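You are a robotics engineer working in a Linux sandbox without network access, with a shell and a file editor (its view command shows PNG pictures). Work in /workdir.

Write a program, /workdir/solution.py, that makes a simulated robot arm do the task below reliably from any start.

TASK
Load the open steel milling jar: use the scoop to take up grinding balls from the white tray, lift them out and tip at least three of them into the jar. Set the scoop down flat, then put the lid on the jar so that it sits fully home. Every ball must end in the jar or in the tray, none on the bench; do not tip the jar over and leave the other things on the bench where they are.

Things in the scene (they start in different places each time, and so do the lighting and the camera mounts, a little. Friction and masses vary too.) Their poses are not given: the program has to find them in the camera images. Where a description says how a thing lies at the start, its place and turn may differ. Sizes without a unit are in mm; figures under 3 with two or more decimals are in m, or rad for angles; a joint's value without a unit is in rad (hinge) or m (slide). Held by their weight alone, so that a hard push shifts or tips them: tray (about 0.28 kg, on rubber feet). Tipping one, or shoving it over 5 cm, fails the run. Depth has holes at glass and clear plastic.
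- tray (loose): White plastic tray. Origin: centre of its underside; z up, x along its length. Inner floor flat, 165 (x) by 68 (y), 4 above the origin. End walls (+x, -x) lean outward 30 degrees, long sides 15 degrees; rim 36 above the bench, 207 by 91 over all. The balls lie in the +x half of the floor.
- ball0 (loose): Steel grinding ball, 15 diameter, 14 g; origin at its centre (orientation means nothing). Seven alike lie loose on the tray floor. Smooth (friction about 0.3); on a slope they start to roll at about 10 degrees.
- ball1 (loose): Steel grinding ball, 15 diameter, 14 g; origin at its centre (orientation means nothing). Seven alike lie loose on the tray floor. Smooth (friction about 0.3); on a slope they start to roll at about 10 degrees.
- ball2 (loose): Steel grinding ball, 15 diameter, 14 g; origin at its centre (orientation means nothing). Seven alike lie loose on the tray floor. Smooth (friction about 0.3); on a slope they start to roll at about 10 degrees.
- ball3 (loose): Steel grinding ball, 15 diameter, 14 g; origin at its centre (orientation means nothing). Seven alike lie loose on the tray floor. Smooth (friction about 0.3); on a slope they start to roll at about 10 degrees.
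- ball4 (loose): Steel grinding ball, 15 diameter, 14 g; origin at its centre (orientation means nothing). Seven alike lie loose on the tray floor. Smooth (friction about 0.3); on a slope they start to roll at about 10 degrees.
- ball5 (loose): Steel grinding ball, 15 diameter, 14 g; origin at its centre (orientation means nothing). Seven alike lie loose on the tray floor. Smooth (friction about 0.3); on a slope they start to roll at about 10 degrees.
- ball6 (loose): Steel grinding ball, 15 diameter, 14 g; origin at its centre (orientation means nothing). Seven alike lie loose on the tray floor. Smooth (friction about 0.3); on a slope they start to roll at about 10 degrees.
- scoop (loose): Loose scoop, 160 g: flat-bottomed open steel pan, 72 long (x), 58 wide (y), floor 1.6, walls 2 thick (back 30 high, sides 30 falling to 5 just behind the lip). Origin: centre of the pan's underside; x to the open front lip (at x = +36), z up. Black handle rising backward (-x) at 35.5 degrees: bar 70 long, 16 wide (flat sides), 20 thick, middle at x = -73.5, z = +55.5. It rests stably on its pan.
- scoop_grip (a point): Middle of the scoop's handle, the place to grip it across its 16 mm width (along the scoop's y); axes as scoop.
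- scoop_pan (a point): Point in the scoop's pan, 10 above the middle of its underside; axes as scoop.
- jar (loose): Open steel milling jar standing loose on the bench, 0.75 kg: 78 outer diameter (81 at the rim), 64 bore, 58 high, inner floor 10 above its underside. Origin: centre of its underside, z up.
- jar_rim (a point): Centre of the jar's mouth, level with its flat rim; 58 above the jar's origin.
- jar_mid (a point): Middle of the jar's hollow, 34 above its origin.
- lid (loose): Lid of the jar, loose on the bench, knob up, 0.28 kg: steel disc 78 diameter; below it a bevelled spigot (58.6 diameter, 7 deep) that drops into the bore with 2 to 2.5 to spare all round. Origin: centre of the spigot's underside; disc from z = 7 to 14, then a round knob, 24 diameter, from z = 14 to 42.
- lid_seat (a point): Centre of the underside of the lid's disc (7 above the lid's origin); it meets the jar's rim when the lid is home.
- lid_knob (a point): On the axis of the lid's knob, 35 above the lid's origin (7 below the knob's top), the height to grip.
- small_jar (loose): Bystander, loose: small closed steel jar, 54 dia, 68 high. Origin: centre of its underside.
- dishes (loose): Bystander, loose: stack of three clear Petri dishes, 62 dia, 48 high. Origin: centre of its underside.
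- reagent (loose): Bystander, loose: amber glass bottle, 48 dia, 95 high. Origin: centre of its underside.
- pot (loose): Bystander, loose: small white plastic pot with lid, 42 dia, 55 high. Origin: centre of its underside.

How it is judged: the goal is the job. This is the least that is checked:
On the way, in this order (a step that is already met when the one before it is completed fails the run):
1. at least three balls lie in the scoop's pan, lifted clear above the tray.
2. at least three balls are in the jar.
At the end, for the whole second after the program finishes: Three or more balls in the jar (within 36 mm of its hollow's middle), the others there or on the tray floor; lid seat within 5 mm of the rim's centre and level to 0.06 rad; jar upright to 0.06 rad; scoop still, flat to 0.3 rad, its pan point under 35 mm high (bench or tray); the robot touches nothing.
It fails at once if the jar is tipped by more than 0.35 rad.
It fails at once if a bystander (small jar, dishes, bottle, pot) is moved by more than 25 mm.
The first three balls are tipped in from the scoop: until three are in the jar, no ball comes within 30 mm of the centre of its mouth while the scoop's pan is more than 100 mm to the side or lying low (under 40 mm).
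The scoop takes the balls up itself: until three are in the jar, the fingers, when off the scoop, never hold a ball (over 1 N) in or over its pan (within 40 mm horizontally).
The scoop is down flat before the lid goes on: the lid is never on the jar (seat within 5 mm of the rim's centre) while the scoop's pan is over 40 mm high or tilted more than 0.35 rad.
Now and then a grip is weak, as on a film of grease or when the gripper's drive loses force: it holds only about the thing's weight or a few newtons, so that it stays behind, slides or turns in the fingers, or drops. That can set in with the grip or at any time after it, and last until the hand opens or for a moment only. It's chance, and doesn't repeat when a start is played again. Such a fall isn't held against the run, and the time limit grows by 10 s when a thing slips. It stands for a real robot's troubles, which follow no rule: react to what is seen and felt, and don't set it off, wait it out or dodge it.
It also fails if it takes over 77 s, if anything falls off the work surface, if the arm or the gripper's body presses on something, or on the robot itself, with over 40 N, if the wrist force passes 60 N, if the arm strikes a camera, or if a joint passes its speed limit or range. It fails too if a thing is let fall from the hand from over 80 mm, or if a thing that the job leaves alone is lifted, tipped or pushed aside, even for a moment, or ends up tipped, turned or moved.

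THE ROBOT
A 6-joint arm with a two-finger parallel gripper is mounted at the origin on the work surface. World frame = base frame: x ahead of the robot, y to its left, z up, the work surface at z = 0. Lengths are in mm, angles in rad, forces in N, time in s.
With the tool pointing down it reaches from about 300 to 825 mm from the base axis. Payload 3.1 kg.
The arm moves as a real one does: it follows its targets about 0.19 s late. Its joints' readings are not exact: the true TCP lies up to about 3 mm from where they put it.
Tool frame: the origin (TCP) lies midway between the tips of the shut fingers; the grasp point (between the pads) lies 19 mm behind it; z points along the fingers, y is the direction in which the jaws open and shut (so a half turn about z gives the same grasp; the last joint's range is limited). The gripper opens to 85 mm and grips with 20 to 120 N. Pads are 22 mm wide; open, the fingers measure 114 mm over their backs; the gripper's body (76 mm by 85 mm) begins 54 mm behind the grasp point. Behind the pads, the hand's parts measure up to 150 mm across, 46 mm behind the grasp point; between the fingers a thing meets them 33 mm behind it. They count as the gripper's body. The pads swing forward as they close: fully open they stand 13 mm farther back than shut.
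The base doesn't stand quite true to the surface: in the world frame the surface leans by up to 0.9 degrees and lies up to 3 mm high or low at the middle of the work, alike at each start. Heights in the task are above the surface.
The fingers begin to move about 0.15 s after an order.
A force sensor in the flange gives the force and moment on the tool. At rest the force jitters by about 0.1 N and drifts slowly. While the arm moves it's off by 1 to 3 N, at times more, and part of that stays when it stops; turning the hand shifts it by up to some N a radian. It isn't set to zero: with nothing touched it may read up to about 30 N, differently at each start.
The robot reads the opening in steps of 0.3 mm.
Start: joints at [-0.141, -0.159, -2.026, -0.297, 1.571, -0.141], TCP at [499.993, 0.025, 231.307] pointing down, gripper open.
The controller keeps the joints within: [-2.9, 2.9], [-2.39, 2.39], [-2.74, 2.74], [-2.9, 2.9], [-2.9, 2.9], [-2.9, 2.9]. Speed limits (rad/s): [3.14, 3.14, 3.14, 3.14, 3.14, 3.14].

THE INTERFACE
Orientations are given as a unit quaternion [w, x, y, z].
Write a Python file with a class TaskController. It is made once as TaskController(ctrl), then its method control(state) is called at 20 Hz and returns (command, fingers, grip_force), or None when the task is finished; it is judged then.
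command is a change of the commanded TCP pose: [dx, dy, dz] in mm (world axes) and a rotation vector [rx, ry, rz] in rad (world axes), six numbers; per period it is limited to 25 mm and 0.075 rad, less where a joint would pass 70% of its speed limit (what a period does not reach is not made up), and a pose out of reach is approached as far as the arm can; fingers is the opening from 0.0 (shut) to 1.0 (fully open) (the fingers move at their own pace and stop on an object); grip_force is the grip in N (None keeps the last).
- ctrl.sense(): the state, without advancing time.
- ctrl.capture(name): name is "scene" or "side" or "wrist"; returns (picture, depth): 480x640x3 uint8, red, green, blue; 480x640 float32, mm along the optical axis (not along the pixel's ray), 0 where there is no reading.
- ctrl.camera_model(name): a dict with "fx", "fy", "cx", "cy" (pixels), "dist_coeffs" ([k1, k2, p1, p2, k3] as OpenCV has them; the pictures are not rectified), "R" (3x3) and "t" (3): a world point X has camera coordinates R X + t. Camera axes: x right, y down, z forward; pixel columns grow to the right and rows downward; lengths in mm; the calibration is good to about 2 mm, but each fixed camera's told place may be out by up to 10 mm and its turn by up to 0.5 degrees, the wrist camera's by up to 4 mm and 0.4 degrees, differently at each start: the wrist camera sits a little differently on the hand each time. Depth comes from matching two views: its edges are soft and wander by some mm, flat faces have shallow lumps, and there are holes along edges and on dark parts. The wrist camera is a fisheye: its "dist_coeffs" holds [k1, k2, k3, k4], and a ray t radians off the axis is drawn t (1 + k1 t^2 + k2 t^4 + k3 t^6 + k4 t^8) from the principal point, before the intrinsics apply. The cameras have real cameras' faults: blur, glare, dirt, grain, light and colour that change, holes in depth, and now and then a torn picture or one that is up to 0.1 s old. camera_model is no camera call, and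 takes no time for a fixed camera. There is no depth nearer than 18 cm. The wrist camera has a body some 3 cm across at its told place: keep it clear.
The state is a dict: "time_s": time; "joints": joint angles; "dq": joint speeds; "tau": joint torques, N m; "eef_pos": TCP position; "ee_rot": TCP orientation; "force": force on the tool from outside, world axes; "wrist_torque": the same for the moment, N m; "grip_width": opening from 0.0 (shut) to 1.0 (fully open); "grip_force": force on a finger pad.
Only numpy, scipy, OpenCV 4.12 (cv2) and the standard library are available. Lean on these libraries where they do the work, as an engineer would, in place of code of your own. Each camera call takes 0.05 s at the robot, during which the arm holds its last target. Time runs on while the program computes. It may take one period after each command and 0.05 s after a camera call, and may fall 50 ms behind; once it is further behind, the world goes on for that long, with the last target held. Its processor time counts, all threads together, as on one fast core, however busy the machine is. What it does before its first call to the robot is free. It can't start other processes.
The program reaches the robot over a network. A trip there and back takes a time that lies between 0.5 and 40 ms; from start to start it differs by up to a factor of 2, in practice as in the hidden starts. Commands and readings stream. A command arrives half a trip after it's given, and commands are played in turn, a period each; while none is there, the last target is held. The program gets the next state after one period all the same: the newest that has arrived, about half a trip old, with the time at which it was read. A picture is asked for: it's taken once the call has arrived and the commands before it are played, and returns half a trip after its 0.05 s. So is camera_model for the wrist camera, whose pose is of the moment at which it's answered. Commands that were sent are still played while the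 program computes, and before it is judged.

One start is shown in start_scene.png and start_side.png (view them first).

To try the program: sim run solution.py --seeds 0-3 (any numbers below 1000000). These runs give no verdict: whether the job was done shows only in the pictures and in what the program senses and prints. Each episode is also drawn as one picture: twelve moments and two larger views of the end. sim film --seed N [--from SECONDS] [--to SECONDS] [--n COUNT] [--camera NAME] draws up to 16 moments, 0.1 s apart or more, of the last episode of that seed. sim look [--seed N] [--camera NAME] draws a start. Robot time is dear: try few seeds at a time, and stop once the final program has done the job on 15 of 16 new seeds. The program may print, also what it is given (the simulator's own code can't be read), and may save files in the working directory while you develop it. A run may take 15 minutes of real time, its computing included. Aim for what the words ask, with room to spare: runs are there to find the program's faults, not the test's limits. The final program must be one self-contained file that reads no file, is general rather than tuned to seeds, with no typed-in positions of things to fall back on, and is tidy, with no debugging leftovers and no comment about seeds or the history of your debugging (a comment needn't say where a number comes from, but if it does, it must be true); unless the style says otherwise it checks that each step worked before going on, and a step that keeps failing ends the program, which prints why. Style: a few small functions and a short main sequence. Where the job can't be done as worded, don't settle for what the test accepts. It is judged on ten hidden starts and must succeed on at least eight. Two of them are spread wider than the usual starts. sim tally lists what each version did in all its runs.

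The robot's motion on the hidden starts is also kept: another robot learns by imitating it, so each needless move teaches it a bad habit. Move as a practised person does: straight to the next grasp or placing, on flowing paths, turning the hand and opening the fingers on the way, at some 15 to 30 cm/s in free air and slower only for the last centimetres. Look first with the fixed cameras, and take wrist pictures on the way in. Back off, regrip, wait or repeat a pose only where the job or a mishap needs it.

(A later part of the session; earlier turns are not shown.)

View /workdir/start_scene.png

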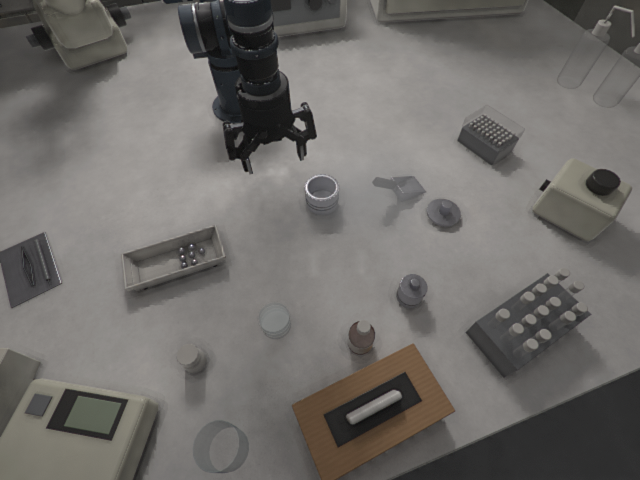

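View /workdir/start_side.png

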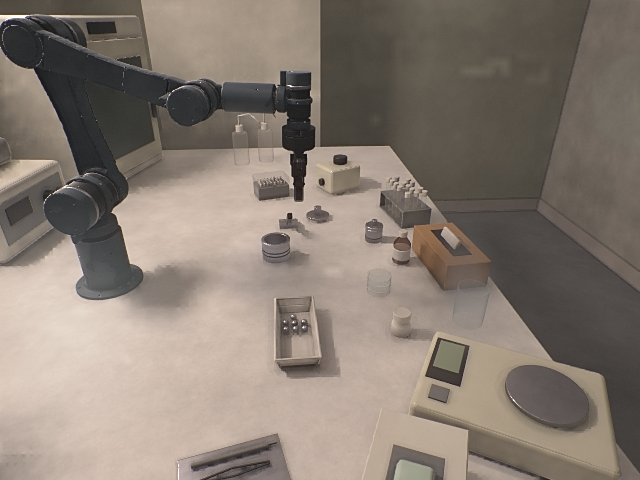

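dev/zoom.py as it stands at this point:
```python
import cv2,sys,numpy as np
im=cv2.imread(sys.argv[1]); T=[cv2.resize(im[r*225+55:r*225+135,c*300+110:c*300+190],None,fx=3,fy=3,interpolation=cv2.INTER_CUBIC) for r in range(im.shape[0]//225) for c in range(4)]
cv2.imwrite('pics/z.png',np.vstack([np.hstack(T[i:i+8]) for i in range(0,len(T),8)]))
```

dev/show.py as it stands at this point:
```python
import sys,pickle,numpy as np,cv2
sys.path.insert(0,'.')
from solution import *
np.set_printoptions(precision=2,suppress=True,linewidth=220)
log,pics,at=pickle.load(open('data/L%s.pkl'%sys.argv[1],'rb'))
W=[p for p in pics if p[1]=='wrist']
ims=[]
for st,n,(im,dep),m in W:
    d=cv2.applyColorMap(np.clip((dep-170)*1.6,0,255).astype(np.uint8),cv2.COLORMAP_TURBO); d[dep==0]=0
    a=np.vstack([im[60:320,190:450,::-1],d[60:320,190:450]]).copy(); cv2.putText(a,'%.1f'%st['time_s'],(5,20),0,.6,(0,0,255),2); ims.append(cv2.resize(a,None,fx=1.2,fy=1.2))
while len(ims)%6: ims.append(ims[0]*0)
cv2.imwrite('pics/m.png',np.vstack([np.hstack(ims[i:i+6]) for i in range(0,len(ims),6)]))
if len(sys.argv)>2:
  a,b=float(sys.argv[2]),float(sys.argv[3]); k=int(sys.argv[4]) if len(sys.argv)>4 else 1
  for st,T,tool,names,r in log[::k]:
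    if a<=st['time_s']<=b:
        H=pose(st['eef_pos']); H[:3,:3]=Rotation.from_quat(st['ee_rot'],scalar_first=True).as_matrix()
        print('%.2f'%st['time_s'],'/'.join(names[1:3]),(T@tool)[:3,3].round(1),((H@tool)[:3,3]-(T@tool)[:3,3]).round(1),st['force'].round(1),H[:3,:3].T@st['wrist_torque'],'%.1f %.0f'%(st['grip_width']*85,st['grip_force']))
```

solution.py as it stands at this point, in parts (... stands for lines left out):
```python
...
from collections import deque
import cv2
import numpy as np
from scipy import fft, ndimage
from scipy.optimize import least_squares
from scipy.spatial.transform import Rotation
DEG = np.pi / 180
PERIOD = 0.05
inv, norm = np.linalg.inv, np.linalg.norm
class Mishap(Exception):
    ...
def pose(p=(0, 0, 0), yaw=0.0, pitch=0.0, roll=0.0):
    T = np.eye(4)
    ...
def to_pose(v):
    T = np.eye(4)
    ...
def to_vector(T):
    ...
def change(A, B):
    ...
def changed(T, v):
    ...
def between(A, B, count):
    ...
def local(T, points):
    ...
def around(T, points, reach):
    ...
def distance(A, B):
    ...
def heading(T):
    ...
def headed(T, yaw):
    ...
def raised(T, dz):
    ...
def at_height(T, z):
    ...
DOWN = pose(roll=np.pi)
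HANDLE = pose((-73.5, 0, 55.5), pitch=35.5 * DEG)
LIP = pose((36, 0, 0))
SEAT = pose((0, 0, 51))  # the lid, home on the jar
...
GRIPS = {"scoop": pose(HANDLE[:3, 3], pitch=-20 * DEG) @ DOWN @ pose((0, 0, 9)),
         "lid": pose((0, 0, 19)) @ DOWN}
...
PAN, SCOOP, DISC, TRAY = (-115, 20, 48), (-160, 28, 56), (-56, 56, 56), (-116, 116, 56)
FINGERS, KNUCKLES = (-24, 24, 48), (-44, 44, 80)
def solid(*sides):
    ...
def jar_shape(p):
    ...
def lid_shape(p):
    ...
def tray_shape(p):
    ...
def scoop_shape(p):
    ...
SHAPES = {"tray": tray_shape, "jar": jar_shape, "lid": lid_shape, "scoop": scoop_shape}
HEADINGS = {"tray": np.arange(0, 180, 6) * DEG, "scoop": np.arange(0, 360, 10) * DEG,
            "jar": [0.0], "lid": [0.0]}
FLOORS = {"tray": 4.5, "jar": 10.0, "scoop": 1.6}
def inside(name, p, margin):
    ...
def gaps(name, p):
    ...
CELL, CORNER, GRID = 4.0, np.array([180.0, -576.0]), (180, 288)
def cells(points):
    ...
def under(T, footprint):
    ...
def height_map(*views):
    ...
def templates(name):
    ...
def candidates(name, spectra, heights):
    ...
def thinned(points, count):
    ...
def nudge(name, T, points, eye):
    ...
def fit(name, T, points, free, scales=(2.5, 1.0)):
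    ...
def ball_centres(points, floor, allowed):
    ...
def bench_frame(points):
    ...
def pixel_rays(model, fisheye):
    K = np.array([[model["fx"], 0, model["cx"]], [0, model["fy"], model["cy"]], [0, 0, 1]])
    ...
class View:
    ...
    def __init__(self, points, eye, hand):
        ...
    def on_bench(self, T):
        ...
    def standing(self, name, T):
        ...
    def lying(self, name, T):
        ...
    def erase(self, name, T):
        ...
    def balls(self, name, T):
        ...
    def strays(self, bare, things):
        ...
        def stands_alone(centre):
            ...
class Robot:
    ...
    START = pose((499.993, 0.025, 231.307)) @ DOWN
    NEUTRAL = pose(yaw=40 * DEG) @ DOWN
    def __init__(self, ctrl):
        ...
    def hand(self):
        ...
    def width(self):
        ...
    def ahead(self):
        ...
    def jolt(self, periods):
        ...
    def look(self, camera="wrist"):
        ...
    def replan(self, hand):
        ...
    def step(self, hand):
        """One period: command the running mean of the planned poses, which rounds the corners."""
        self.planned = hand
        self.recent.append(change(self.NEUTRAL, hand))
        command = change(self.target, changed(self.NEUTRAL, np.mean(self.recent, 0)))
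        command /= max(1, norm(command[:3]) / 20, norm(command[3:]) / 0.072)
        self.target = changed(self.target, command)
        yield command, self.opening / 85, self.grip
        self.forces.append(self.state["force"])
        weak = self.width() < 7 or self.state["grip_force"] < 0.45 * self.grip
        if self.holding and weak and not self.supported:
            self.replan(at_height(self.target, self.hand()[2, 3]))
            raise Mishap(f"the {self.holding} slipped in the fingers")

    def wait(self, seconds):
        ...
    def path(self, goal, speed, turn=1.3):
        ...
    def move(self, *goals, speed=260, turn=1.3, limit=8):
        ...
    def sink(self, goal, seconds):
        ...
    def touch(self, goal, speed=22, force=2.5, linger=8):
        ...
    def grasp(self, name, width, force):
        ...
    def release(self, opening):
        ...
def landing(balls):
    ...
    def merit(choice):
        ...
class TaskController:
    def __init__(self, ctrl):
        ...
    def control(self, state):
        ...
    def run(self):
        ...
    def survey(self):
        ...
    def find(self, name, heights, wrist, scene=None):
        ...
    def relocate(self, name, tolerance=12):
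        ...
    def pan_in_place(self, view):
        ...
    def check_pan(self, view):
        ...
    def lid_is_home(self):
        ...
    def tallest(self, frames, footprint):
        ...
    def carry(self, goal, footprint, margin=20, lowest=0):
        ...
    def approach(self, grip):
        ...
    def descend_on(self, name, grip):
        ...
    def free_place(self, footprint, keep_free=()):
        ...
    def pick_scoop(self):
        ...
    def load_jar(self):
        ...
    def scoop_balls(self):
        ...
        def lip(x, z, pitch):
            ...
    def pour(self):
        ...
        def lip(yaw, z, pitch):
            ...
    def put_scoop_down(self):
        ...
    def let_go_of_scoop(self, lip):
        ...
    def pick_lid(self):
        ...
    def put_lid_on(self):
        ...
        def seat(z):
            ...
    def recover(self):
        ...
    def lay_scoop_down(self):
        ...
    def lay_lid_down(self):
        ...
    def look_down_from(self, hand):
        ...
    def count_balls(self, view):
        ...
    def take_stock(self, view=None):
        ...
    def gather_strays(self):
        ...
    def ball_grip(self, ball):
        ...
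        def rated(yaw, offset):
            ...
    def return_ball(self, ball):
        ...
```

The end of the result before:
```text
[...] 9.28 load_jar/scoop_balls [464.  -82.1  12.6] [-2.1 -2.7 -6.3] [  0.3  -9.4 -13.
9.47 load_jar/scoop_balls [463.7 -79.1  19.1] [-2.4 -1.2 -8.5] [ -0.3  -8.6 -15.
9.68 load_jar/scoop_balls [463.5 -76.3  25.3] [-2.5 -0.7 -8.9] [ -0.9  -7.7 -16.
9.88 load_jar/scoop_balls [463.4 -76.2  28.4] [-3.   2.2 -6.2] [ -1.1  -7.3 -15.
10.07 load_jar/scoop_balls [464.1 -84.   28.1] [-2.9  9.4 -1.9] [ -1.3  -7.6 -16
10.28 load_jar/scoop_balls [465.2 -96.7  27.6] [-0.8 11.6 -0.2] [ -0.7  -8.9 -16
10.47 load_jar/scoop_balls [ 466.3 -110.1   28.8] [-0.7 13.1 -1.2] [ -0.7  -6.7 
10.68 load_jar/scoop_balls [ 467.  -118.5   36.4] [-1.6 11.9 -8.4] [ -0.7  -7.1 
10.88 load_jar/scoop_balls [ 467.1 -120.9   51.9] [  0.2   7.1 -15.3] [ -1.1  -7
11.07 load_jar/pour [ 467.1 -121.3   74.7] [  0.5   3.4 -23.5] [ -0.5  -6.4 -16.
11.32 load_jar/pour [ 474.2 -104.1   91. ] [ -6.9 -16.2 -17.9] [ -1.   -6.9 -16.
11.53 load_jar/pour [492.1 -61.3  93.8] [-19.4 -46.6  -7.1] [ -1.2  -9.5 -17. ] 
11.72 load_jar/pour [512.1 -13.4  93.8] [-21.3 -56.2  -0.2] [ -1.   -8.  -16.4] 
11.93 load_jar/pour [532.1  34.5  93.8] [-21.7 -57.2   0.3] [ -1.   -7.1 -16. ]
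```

```bash
cd /workdir && P=$(sim film --seed 22 --from 9.7 --to 11.2 --n 16 --camera wrist | grep -o '/workdir/pics/[^ ]*png'); echo $P; python3 dev/zoom.py $P; cp pics/z.png pics/z17.png; P=$(sim film --seed 5 --from 9.0 --to 10.5 --n 16 --camera wrist | grep -o '/workdir/pics/[^ ]*png'); python3 dev/zoom.py $P; python3 -c "
import cv2,numpy as np
cv2.imwrite('pics/z.png',np.vstack([cv2.imread('pics/z17.png'),cv2.imread('pics/z.png')]))"; python3 dev/show.py 22 18.5 22 2 | cut -c1-160
```

View /workdir/pics/z.png

```text
/workdir/pics/part_10_22.png
18.58 pick_lid/descend_on [476.2 249.7  69.8] [-1.  -0.7 20. ] [ -0.6  -7.9 -13.2] [-0.29 -0.46 -0.26] 43.9 0
18.68 pick_lid/descend_on [476.2 249.7  61. ] [ 1.2  0.8 22.1] [ -0.9  -8.2 -13.2] [-0.31 -0.47 -0.25] 43.9 0
18.83 pick_lid/descend_on [476.3 249.8  52.4] [ 1.5  0.6 17.7] [ -0.7  -7.9 -13.7] [-0.29 -0.48 -0.25] 43.9 0
18.93 pick_lid/descend_on [476.6 250.1  43.9] [ 1.   0.2 19.1] [ -0.7  -8.1 -13.2] [-0.32 -0.49 -0.25] 43.9 0
19.03 pick_lid/descend_on [477.  250.5  35.6] [ 0.3 -0.4 19.2] [ -1.4  -8.3 -13.4] [-0.3  -0.49 -0.25] 43.9 0
19.13 pick_lid/grasp [477.4 251.   28.1] [-0.3 -0.9 18.4] [ -1.1  -8.2 -12.6] [-0.29 -0.47 -0.24] 43.9 0
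19.23 pick_lid/grasp [477.7 251.4  22.9] [-0.4 -1.2 15.2] [ -0.9  -8.  -13.6] [-0.31 -0.49 -0.25] 43.9 0
19.33 pick_lid/grasp [477.9 251.6  20. ] [-0.4 -1.  10.7] [ -0.6  -8.2 -13.7] [-0.31 -0.48 -0.23] 43.9 0
19.43 pick_lid/grasp [478.  251.6  19.4] [-0.4 -0.4  5.7] [ -0.3  -8.2 -13.6] [-0.3  -0.48 -0.25] 43.9 0
19.53 pick_lid/grasp [478.  251.6  19.4] [-0.3 -0.1  2.3] [ -0.7  -7.9 -13.3] [-0.32 -0.49 -0.24] 43.9 0
19.63 pick_lid/grasp [478.  251.6  19.4] [-0.2  0.2  0.9] [ -0.9  -8.2 -13.2] [-0.31 -0.49 -0.25] 30.8 0
19.73 pick_lid/move [478.1 251.2   0.3] [0.2 0.4 0.1] [-2.5 -8.4 -7.5] [ 0.01 -0.57 -0.25] 21.7 42
19.83 pick_lid/move [478.1 251.2   3.9] [ 0.3  0.4 -3.5] [-1.8 -8.4 -9.8] [-0.08 -0.57 -0.25] 21.7 41
19.93 put_lid_on/carry [478.1 251.2  13.3] [  0.3   0.4 -12.9] [-2.  -8.6 -9.8] [-0.07 -0.6  -0.25] 21.7 41
20.03 put_lid_on/carry [478.1 251.2  29.5] [ -1.6  -0.5 -28.6] [ -1.2  -8.2 -16.9] [-0.35 -0.49 -0.26] 22.2 22
20.13 recover/release [478.  251.6  39.2] [ -2.4  -1.  -10.6] [ -0.4  -8.2 -16.1] [-0.43 -0.5  -0.25] 22.2 16
20.23 recover/release [478.  251.6  28.6] [-2.4 -1.  11.3] [ -1.5  -8.7 -12.2] [-0.21 -0.54 -0.25] 21.4 11
20.33 pick_lid/descend_on [478.  251.6  31.4] [1.1 0.3 9.7] [ 2.7 -7.5  1.7] [-0.84 -0.38 -0.25] 20.2 7
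20.43 pick_lid/descend_on [478.  251.6  38. ] [ 5.2 -0.4  2.3] [ 2.8 -5.7  3.7] [-0.8  -0.17 -0.22] 35.0 9
20.53 pick_lid/descend_on [478.  251.6  48.2] [ 5.5 -2.5 -9.1] [ 3.1 -6.7  4.1] [-0.56 -0.37 -0.23] 43.9 9
20.63 pick_lid/descend_on [478.  251.6  60.4] [  2.7  -3.5 -21.2] [  1.3  -7.9 -10.6] [-0.5  -0.47 -0.23] 43.9 1
20.73 pick_lid/descend_on [478.  251.6  68.8] [ -0.3  -4.6 -25.1] [ -1.4  -8.1 -14.1] [-0.3  -0.53 -0.25] 43.9 0
20.83 pick_lid/descend_on [478.  251.6  73.5] [ -0.3  -4.5 -19.9] [ -0.6  -8.9 -14.1] [-0.33 -0.51 -0.25] 43.9 0
20.93 pick_lid/descend_on [478.  251.6  74.4] [  0.2  -4.1 -11.7] [ -1.2  -7.8 -13.5] [-0.34 -0.51 -0.24] 43.9 0
21.03 pick_lid/descend_on [478.  251.6  75.7] [ 0.4 -2.7 -6.5] [ -0.6  -8.1 -13.8] [-0.33 -0.5  -0.24] 43.9 0
21.18 pick_lid/descend_on [478.  251.6  82.4] [-0.2 -1.1 -9.6] [ -0.4  -8.3 -13.8] [-0.32 -0.49 -0.24] 43.9 0
21.28 pick_lid/descend_on [475.  250.2  90.3] [  2.4   0.8 -15.2] [ -0.6  -8.2 -14.3] [-0.32 -0.5  -0.25] 43.9 0
21.38 pick_lid/descend_on [471.  248.4  96.5] [  6.    2.8 -15.5] [ -0.3  -8.1 -13.3] [-0.32 -0.48 -0.24] 43.9 0
21.48 pick_lid/descend_on [467.  246.6  96.2] [ 8.9  4.1 -7.2] [ -0.4  -8.5 -14.1] [-0.33 -0.52 -0.25] 43.9 0
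21.58 pick_lid/descend_on [464.  245.3  89.6] [11.2  5.1  8. ] [ -0.1  -8.  -12.6] [-0.35 -0.49 -0.24] 43.9 0
21.68 pick_lid/descend_on [464.  245.3  81.1] [ 6.2  3.2 15.5] [ -0.3  -8.4 -12.9] [-0.33 -0.5  -0.24] 43.9 0
21.78 pick_lid/descend_on [464.  245.3  72.7] [ 1.7  1.6 18.8] [ -0.9  -8.8 -13.3] [-0.26 -0.52 -0.23] 43.9 0
21.88 pick_lid/descend_on [464.  245.3  64.2] [ 1.3  1.5 21.7] [ -0.2  -8.6 -12.8] [-0.32 -0.5  -0.25] 43.9 0
21.98 pick_lid/descend_on [464.  245.3  55.7] [ 0.4  1.2 21.1] [ -0.5  -8.2 -13.4] [-0.3  -0.5  -0.25] 43.9 0
```

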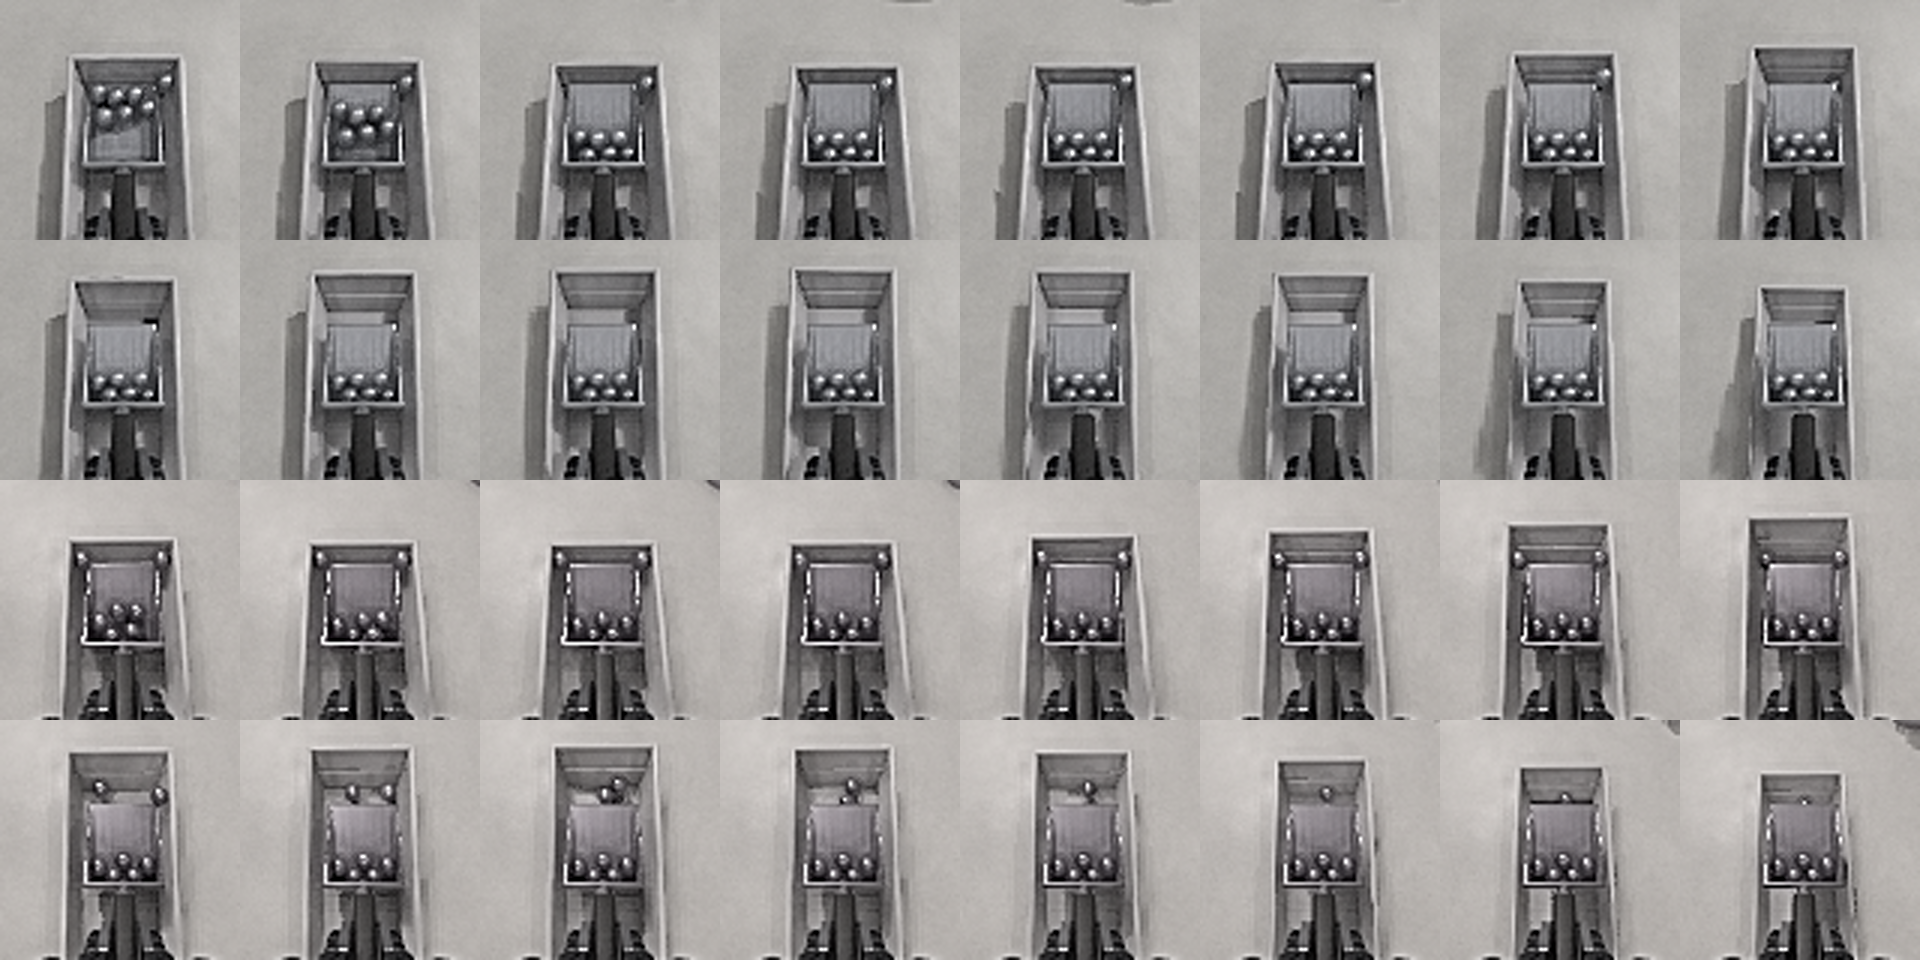

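```bash
cd /workdir && python3 -m pyflakes solution.py 2>/dev/null; awk 'length>112' solution.py; md5sum solution.py; sim run solution.py --seeds 100-103
```

```text
67d1f11169baba8898193f6c204e73a4  solution.py
seed 100: ran (28.03 s, 0.26 s of it while the program computed)
  peaks (forces smoothed over 0.04 s; joint_speed as a share of its limit): {'wrist_N': 7.61, 'joint_speed': 0.34}
  printed:
    At 20.4 s the lid slipped in the fingers.
    Done: 6 balls counted into the jar, lid home.
seed 101: ran (25.19 s, 0.22 s of it while the program computed)
  peaks (forces smoothed over 0.04 s; joint_speed as a share of its limit): {'wrist_N': 7.58, 'joint_speed': 0.31}
  printed:
    Done: 7 balls counted into the jar, lid home.
seed 102: ran (26.22 s, 0.24 s of it while the program computed)
  peaks (forces smoothed over 0.04 s; joint_speed as a share of its limit): {'wrist_N': 8.34, 'joint_speed': 0.36}
  printed:
    Done: 5 balls counted into the jar, lid home.
seed 103: ran (25.43 s, 0.35 s of it while the program computed)
  peaks (forces smoothed over 0.04 s; joint_speed as a share of its limit): {'wrist_N': 10.07, 'joint_speed': 0.33}
  printed:
    Done: 6 balls counted into the jar, lid home.
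seed 100 drawn, picture: /workdir/pics/film_66_100.png
seed 101 drawn, picture: /workdir/pics/film_66_101.png
seed 102 drawn, picture: /workdir/pics/film_66_102.png
seed 103 drawn, picture: /workdir/pics/film_66_103.png
4 run
```

View /workdir/pics/film_66_100.png

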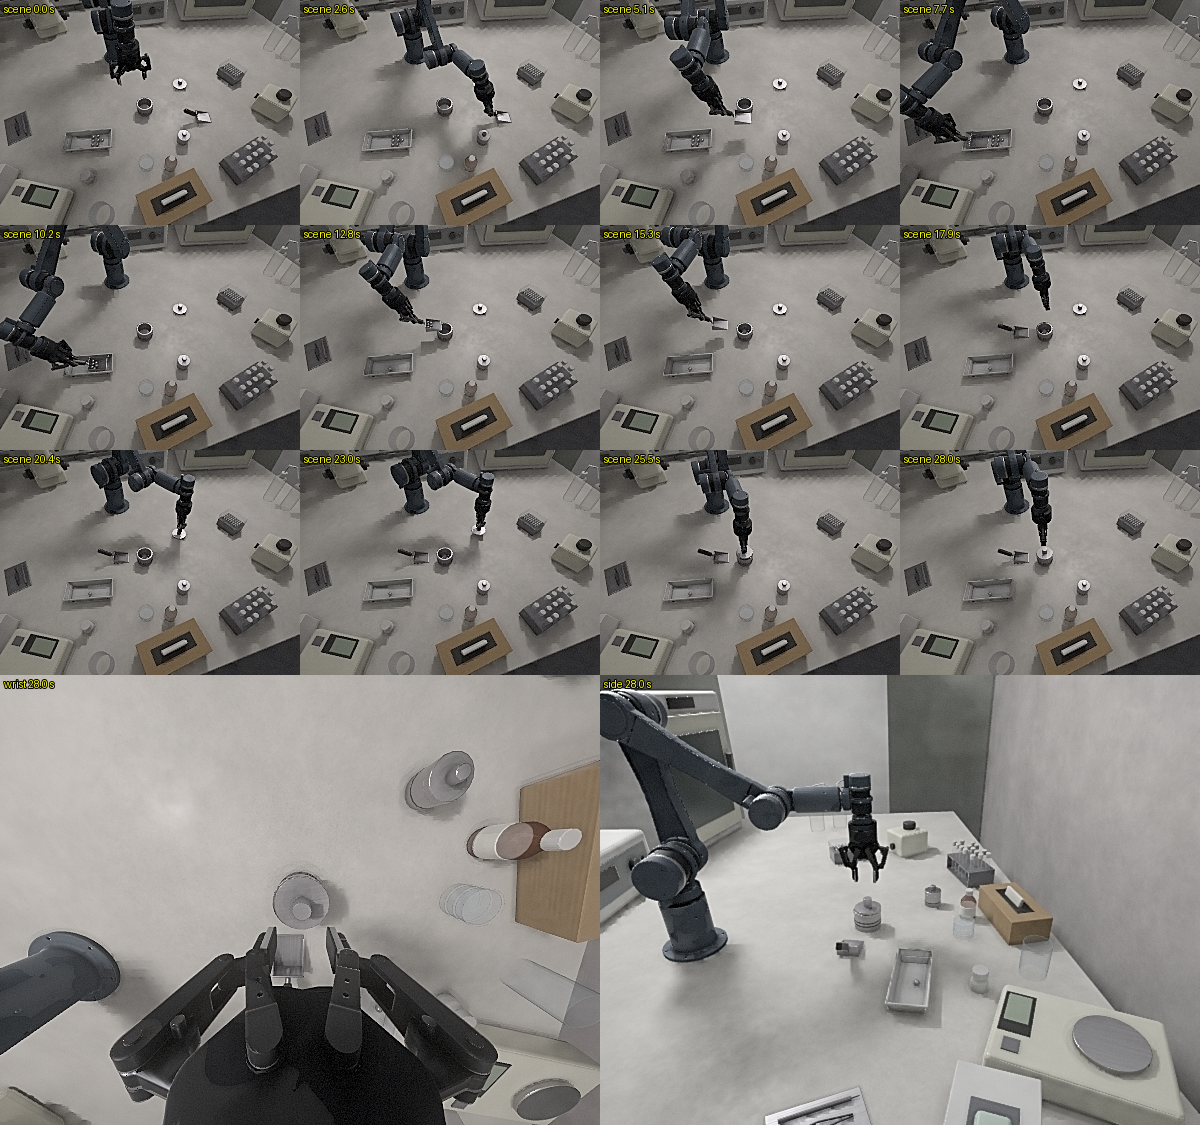

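```bash
cd /workdir && python3 dev/show.py 17 19.6 20.9 1 | cut -c1-160; cat > dev/ends.py <<'E'
import cv2,sys,glob,numpy as np
rows=[]
for s in sys.argv[1:]:
    f=sorted(glob.glob('/workdir/pics/film_*_%s.png'%s),key=lambda p:int(p.split('_')[1]))[-1]
    im=cv2.imread(f); a=cv2.resize(im[450:675,900:1200],(600,450),interpolation=cv2.INTER_CUBIC)
    r=np.hstack([a,im[675:1125]]); cv2.putText(r,s,(250,30),0,1,(0,0,255),2); rows.append(r)
cv2.imwrite('/workdir/pics/e.png',np.vstack(rows))
E
python3 dev/ends.py 101 102 103
```

View /workdir/pics/e.png

```text
19.60 pick_lid/grasp [483.6 338.1  21.8] [ 0.7 -1.1  4.2] [ 7.5 -1.1 -3.1] [ 0.42  0.07 -0.05] 43.9 0
19.65 pick_lid/grasp [483.6 338.1  21.8] [ 0.5 -0.7  2.6] [ 7.8 -1.  -3.2] [ 0.44  0.06 -0.07] 43.9 0
19.70 pick_lid/grasp [483.6 338.1  21.8] [ 0.3 -0.5  1.6] [ 7.7 -0.9 -3. ] [ 0.42  0.06 -0.06] 38.3 0
19.75 pick_lid/grasp [483.6 338.1  21.8] [ 0.3 -0.3  1. ] [ 7.8 -0.7 -3.1] [ 0.43  0.05 -0.07] 30.8 0
19.80 pick_lid/grasp [483.6 338.1  21.8] [ 0.2 -0.1  0.7] [ 6.8 -2.4 -1.2] [ 0.85 -0.12 -0.06] 23.4 2
19.85 pick_lid/move [483.8 337.8   2.5] [0.5 0.1 0.2] [ 8.3 -0.4 -0. ] [ 0.38  0.15 -0.05] 21.7 41
19.90 pick_lid/move [483.8 337.8   4. ] [ 0.6  0.2 -1.2] [ 7.  -1.1 -0.5] [ 0.61 -0.01 -0.05] 21.7 41
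19.95 pick_lid/move [483.8 337.8   6.1] [ 0.6  0.1 -3.3] [ 7.2 -1.  -0.5] [ 0.62  0.06 -0.05] 21.7 41
20.00 put_lid_on/carry [483.8 337.8  10. ] [ 0.6  0.1 -7.2] [ 7.  -1.1 -0.6] [ 0.59  0.03 -0.06] 21.7 41
20.05 put_lid_on/carry [483.8 337.8  15.6] [  0.6   0.1 -12.8] [ 7.8 -0.9 -1.1] [ 0.36  0.11 -0.05] 21.7 41
20.10 put_lid_on/carry [483.8 337.8  22.9] [  0.3  -0.  -20.2] [ 8.4 -0.3 -3.4] [ 0.25  0.16 -0.05] 22.2 24
20.15 put_lid_on/carry [483.8 337.8  31.9] [ -1.1  -0.8 -29. ] [ 7.7 -0.9 -6.2] [ 0.4   0.06 -0.07] 22.2 21
20.20 put_lid_on/carry [483.8 337.8  41.9] [ -1.9  -1.3 -36.5] [ 8.  -0.8 -6.1] [ 0.39  0.07 -0.06] 22.2 18
20.25 recover/release [483.6 338.1  41.9] [ -2.   -1.6 -11.4] [ 8.8 -0.7 -4.5] [ 0.36  0.07 -0.06] 22.2 14
20.30 recover/release [483.6 338.1  30.4] [-2.4 -2.1  6.1] [ 8.  -0.6 -4. ] [ 0.39  0.04 -0.08] 22.2 8
20.35 recover/release [483.6 338.1  30.4] [-1.7 -1.6 12. ] [ 7.7 -1.1 -1.2] [ 0.44  0.02 -0.08] 18.1 0
20.40 pick_lid/descend_on [483.6 338.1  31.4] [-1.2 -0.9 11.8] [ 8.1 -0.6 -2.1] [ 0.39  0.11 -0.06] 10.1 0
20.45 pick_lid/descend_on [483.6 338.1  33.3] [-0.9 -1.   7.4] [ 4.7 -1.6 13.8] [ 0.88 -0.33 -0.09] 16.0 11
20.50 pick_lid/descend_on [483.6 338.1  36.1] [ 1.8 -1.4  4.4] [10.4 -2.4 13.1] [-0.11 -0.2  -0.08] 23.4 9
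20.55 pick_lid/descend_on [483.6 338.1  39.9] [ 3.7 -1.9  0.2] [11.   0.4 10.5] [ 0.01  0.33 -0.05] 30.8 7
20.60 pick_lid/descend_on [483.6 338.1  44.6] [ 4.7 -3.5 -5.1] [10.   0.2  6.8] [ 0.16  0.27 -0.06] 38.3 5
20.65 pick_lid/descend_on [483.6 338.1  50.3] [  5.1  -5.  -11.5] [ 9.8 -0.8  3.6] [ 0.28  0.21 -0.05] 43.6 4
20.70 pick_lid/descend_on [483.6 338.1  56.9] [  4.3  -4.7 -18.1] [8.5 0.2 2.8] [ 0.35  0.01 -0.09] 43.9 3
20.75 pick_lid/descend_on [483.6 338.1  62.6] [  2.4  -5.2 -23.8] [ 8.  -0.6 -3.6] [ 0.44  0.06 -0.08] 43.9 0
20.80 pick_lid/descend_on [483.6 338.1  67.3] [  0.8  -5.6 -26.9] [ 7.5 -0.7 -3.8] [ 0.44  0.03 -0.09] 43.9 0
20.85 pick_lid/descend_on [483.6 338.1  71.1] [  0.4  -5.4 -26.2] [ 6.9 -1.2 -3.7] [ 0.41  0.04 -0.07] 43.9 0
20.90 pick_lid/descend_on [483.6 338.1  73.9] [  0.6  -4.3 -23.1] [ 8.  -1.5 -3.1] [ 0.42  0.05 -0.07] 43.9 0
```

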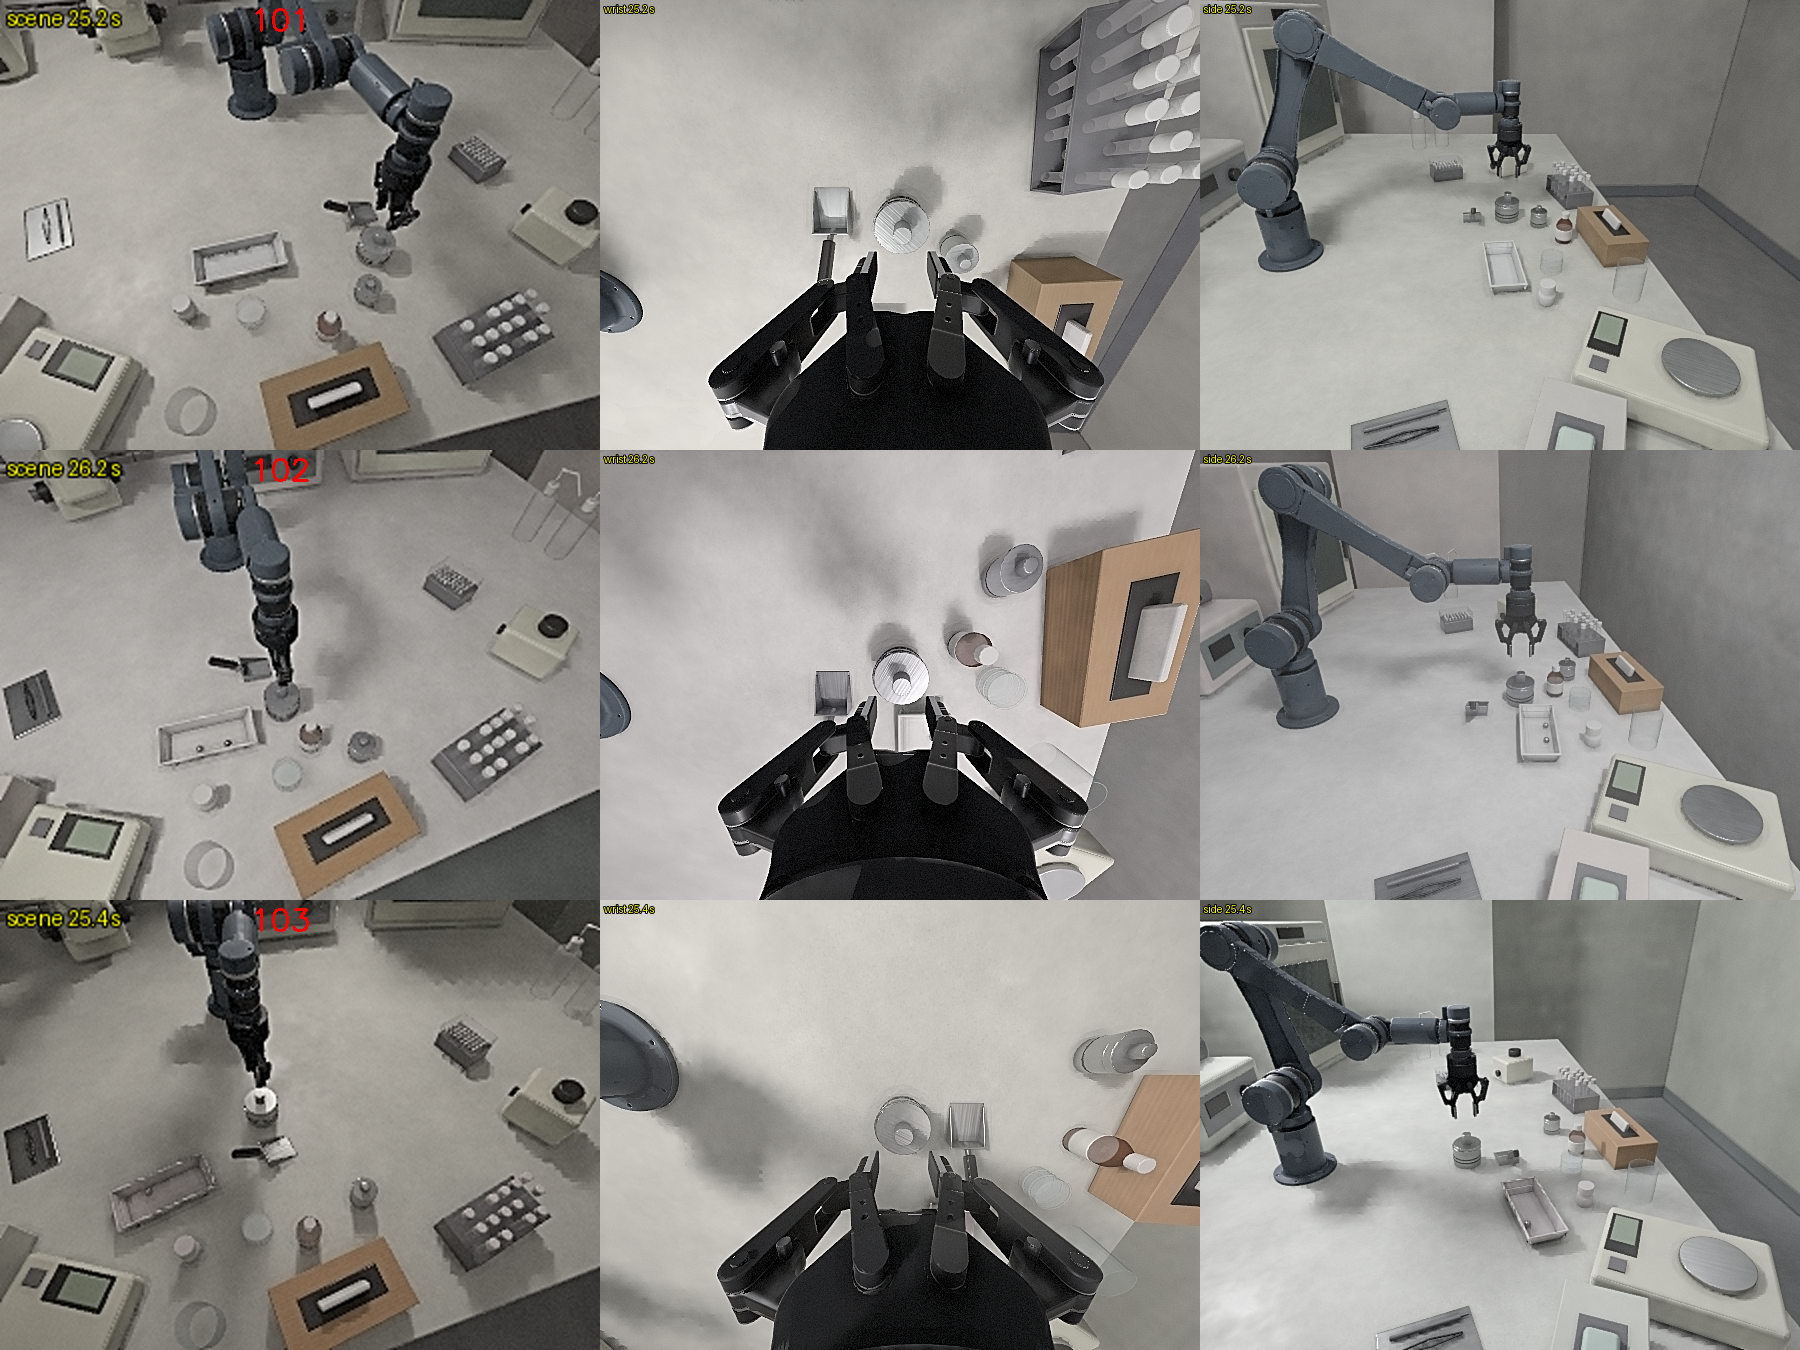

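```bash
cd /workdir && python3 - <<'E'
s=open('solution.py').read()
s=s.replace('''            self.replan(at_height(self.target, self.hand()[2, 3]))
            raise Mishap(f"the {self.holding} slipped''','''            z = self.hand()[2, 3]  # a rising arm coasts about halfway to its target
            self.replan(at_height(self.target, max(z, (z + self.target[2, 3]) / 2)))
            raise Mishap(f"the {self.holding} slipped''')
open('solution.py','w').write(s)
E
ls dev; cat dev/t4.py; python3 dev/t4.py 2>&1 | cut -c1-200 | tail -40
```

```text
an.py
c.py
ends.py
go.sh
grab.py
i_a.txt
i_b.txt
i_c.txt
i_d.txt
inj.sh
kin.py
mk.py
move.py
per.py
run.py
run_a.py
run_b.py
run_c.py
run_d.py
show.py
sp.py
t1.py
t2.py
t3.py
t4.py
t5.py
t6.py
t7.py
t8.py
v.py
zoom.py
import sys,time,glob,pickle; sys.path.insert(0,'.')
import numpy as np, solution as S
class Fake:
    def camera_model(s,n): return s.d[n+'_m']
    def capture(s,n): return s.d[n][0]
c=Fake(); t=S.TaskController(c); L=pickle.load(open('data/lay.pkl','rb'))
for f,l in zip(sorted(glob.glob('data/s0*.pkl')),L):
    c.d=pickle.load(open(f,'rb')); t.robot.state=c.d['st']; t.bare=None; t.at={}
    t0=time.process_time(); w=t.survey(); t1=time.process_time(); st=w.strays(t.bare,t.at)
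    print(f[6:9],len(t.in_tray),S.landing(t.in_tray),st,'%.2f'%(t1-t0),max(np.linalg.norm(t.at[k][:2,3]-l[k][:2]) for k in l).round(1),round(S.heading(t.at['tray'])/S.DEG-l['tray'][3],1),round(S.heading(t.at['scoop'])/S.DEG-l['scoop'][3],1),end=' | ')
000 7 (-4, 6) [] 0.99 0.8 0.1 -0.1 | 001 7 (-4, 6) [] 0.67 0.3 -0.1 0.0 | 002 7 (-4, 6) [] 0.77 0.3 0.1 -0.1 | 003 7 (-4, 6) [] 0.68 0.2 0.0 -0.0 | 004 7 (-4, 6) [] 0.78 0.8 0.3 0.1 | 005 7 (-4, 6) []
```

```bash
cd /workdir && python3 - <<'E'
import pickle,numpy as np
np.set_printoptions(precision=0,suppress=True,linewidth=160)
L=pickle.load(open('data/lay.pkl','rb'))
for k in L[0]:
    a=np.array([l[k] for l in L]); print(k,a.min(0),a.max(0))
print(np.sort([l['scoop'][3] for l in L])); print(np.sort([l['tray'][3] for l in L]))
import glob
js=[]
for f in glob.glob('data/L*.pkl'):
    try:
        log=pickle.load(open(f,'rb'))[0]; J=np.array([x[0]['joints'] for x in log]); js.append(np.r_[J.min(0),J.max(0)])
    except Exception as e: print(f,e)
np.set_printoptions(precision=2); js=np.array(js); print(len(js),js[:,:6].min(0),js[:,6:].max(0))
E
cat dev/kin.py | head -60; cat dev/t8.py | head -40
```

```text
tray [ 431. -266.    1.   77.] [669. -34.   1. 103.]
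jar [430. -34.  -0.   0.] [704. 172.   0.   0.]
lid [345. 191.  -0.   0.] [648. 454.   0.   0.]
scoop [462. 279.  -0.  73.] [624. 341.   1. 107.]
[ 73.  76.  76.  77.  79.  80.  81.  82.  82.  84.  85.  86.  86.  87.  87.  88.  92.  93.  94.  94.  95.  95.  96.  97.  98.  98.  98. 103. 103. 105. 106.
 107.]
[ 77.  77.  77.  77.  78.  78.  78.  78.  79.  79.  81.  81.  83.  83.  84.  84.  85.  86.  86.  87.  87.  89.  91.  91.  92.  93.  95.  96.  98.  98. 100.
 103.]
18 [-0.91 -0.58 -2.56 -1.37  1.45 -2.66] [ 0.7   0.73 -1.29  0.11  2.17  0.7 ]
import pickle,numpy as np
from scipy.spatial.transform import Rotation as Ro
from scipy.optimize import least_squares
np.set_printoptions(precision=3,suppress=True,linewidth=200)
def fk(q,p):
    d1,a0,a2,a3,a4,off,L,b3=p
    r=lambda a,t:Ro.from_euler(a,t).as_matrix()
    R=r('z',q[0]); x=R@[a0,off,d1]
    R=R@r('y',q[1]); x=x+R@[0,0,a2]
    R=R@r('y',-q[2]); x=x+R@[b3,0,a3]
    R=R@r('y',q[3]); x=x+R@[0,0,a4]
    R=R@r('z',np.pi/2-q[4]) if S5 else R@r('z',q[4]-np.pi/2)
    R=R@r('y',np.pi/2)@r('z',np.pi+q[5]); x=x+R@[0,0,L]
    return x,R
S5=1
if __name__=='__main__':
  log,pics=pickle.load(open('data/move.pkl','rb'))
  S=[l[0] for l in log[::5]]
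  for S5 in (0,1):
    res=lambda p:np.concatenate([fk(s['joints'],p)[0]-s['eef_pos'] for s in S])
    f=least_squares(res,[200,0,400,350,200,70,280,0]); print(S5,f.x,np.abs(f.fun).max(), max((Ro.from_matrix(fk(s['joints'],f.x)[1]).inv()*Ro.from_quat(s['ee_rot'],scalar_first=True)).magnitude() for s in S))
import sys,pickle,glob,time,cv2; sys.path.insert(0,'.')
import numpy as np, solution as S
class Fake:
    def camera_model(s,n): return s.m
    def capture(s,n): return s.r
ims=[]
for f in sorted(glob.glob('data/L*.pkl')):
    log,pics,at=pickle.load(open(f,'rb')); c=Fake(); r=S.Robot(c); T0=np.array([l[0]['time_s'] for l in log])
    for st,n,c.r,c.m in pics:
        if n!='wrist': continue
        r.state=st; v=r.look(); l=log[max(np.searchsorted(T0,st['time_s'])-1,0)]
        if 'load_jar' in l[3]:
            T,_=S.fit('scoop',v.hand@l[2]@S.inv(S.LIP),v.things,[1,2]); b=v.balls('scoop',T)
            if not len(b): continue
            p=S.local(T,S.around(T,v.points,70)); p=p[(p[:,2]>-3)&(abs(p[:,0])<39)&(abs(p[:,1])<32)]
            g=np.zeros((320,260,3),np.uint8); col=cv2.applyColorMap(np.clip(p[:,2]*10,0,255).astype(np.uint8)[:,None],cv2.COLORMAP_TURBO)[:,0]
            for q,k in zip(p,col): cv2.circle(g,(int(130-q[1]*4),int(160-q[0]*4)),1,k.tolist(),-1)
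            for q in b: cv2.circle(g,(int(130-q[1]*4),int(160-q[0]*4)),30,(255,255,255),1)
            cv2.putText(g,f[5:8]+' %d'%len(b),(40,40),0,.7,(255,255,255),2); ims.append(g)
while len(ims)%7: ims.append(ims[0]*0)
cv2.imwrite('pics/m.png',np.vstack([np.hstack(ims[i:i+7]) for i in range(0,len(ims),7)]))
```

```bash
cd /workdir && python3 dev/kin.py; cat > dev/t9.py <<'E'
import sys; sys.path[:0]=['.','dev']
import numpy as np, pickle, kin, solution as S
from scipy.optimize import least_squares
from scipy.spatial.transform import Rotation as Ro
log,pics=pickle.load(open('data/move.pkl','rb')); St=[l[0] for l in log[::5]]
best=None
for s5 in (0,1):
    kin.S5=s5; f=least_squares(lambda p:np.concatenate([kin.fk(s['joints'],p)[0]-s['eef_pos'] for s in St]),[200,0,400,350,200,70,280,0])
    if best is None or f.cost<best[0]: best=(f.cost,s5,f.x)
kin.S5,p=best[1:]
def ik(T,q0):
    def r(q):
        x,R=kin.fk(q,p); return np.r_[x-T[:3,3],200*Ro.from_matrix(R.T@T[:3,:3]).as_rotvec()]
    f=least_squares(r,q0,max_nfev=40); return f.x,np.abs(f.fun).max()
tool=S.inv(S.GRIPS['scoop'])@S.LIP
rng=np.random.default_rng(0)
for w in (1,1.25,1.5):
    bad=[];N=120
    for i in range(N):
        u=rng.uniform(-1,1,3)*w; tray=S.pose((550+125*u[0],-150+120*u[1],0),(90+15*u[2])*S.DEG)
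        q=np.array([-.5,-.1,-2,-.5,1.8,-2.]); worst=[]
        for x,z,pt in ((-4,100,6),(-4,4,6),(85,4,4),(95,26,-16),(48,84,-14)):
            q,e=ik(tray@S.pose((x,0,z),pitch=pt*S.DEG)@S.inv(tool),q)
            if e>1 or abs(q[5])>2.9 or abs(q[2])>2.74: worst.append((x,z,round(e),q[[2,5]].round(2).tolist()))
        if worst: bad.append((tray[:2,3].round().tolist(),round(90+15*u[2]),worst))
    print(w,len(bad),N); [print('  ',b) for b in bad[:8]]
E
python3 dev/t9.py
```

```text
0 [234.23   0.   338.05 356.35 207.65  70.29 232.51   0.  ] 3.524291969370097e-12 2.7114770184179387e-13
1 [-226.528   26.496  171.629  270.715  135.463   83.935 -152.055 -236.708] 54.473594946581784 1.0668640705546097
1 0 120
1.25 1 120
   ([697.0, -279.0], 101, [(48, 84, 2, [0.0, -2.49])])
1.5 2 120
   ([668.0, -298.0], 109, [(48, 84, 6, [0.0, -2.63])])
   ([679.0, -329.0], 97, [(48, 84, 4, [-0.0, -2.5])])
```

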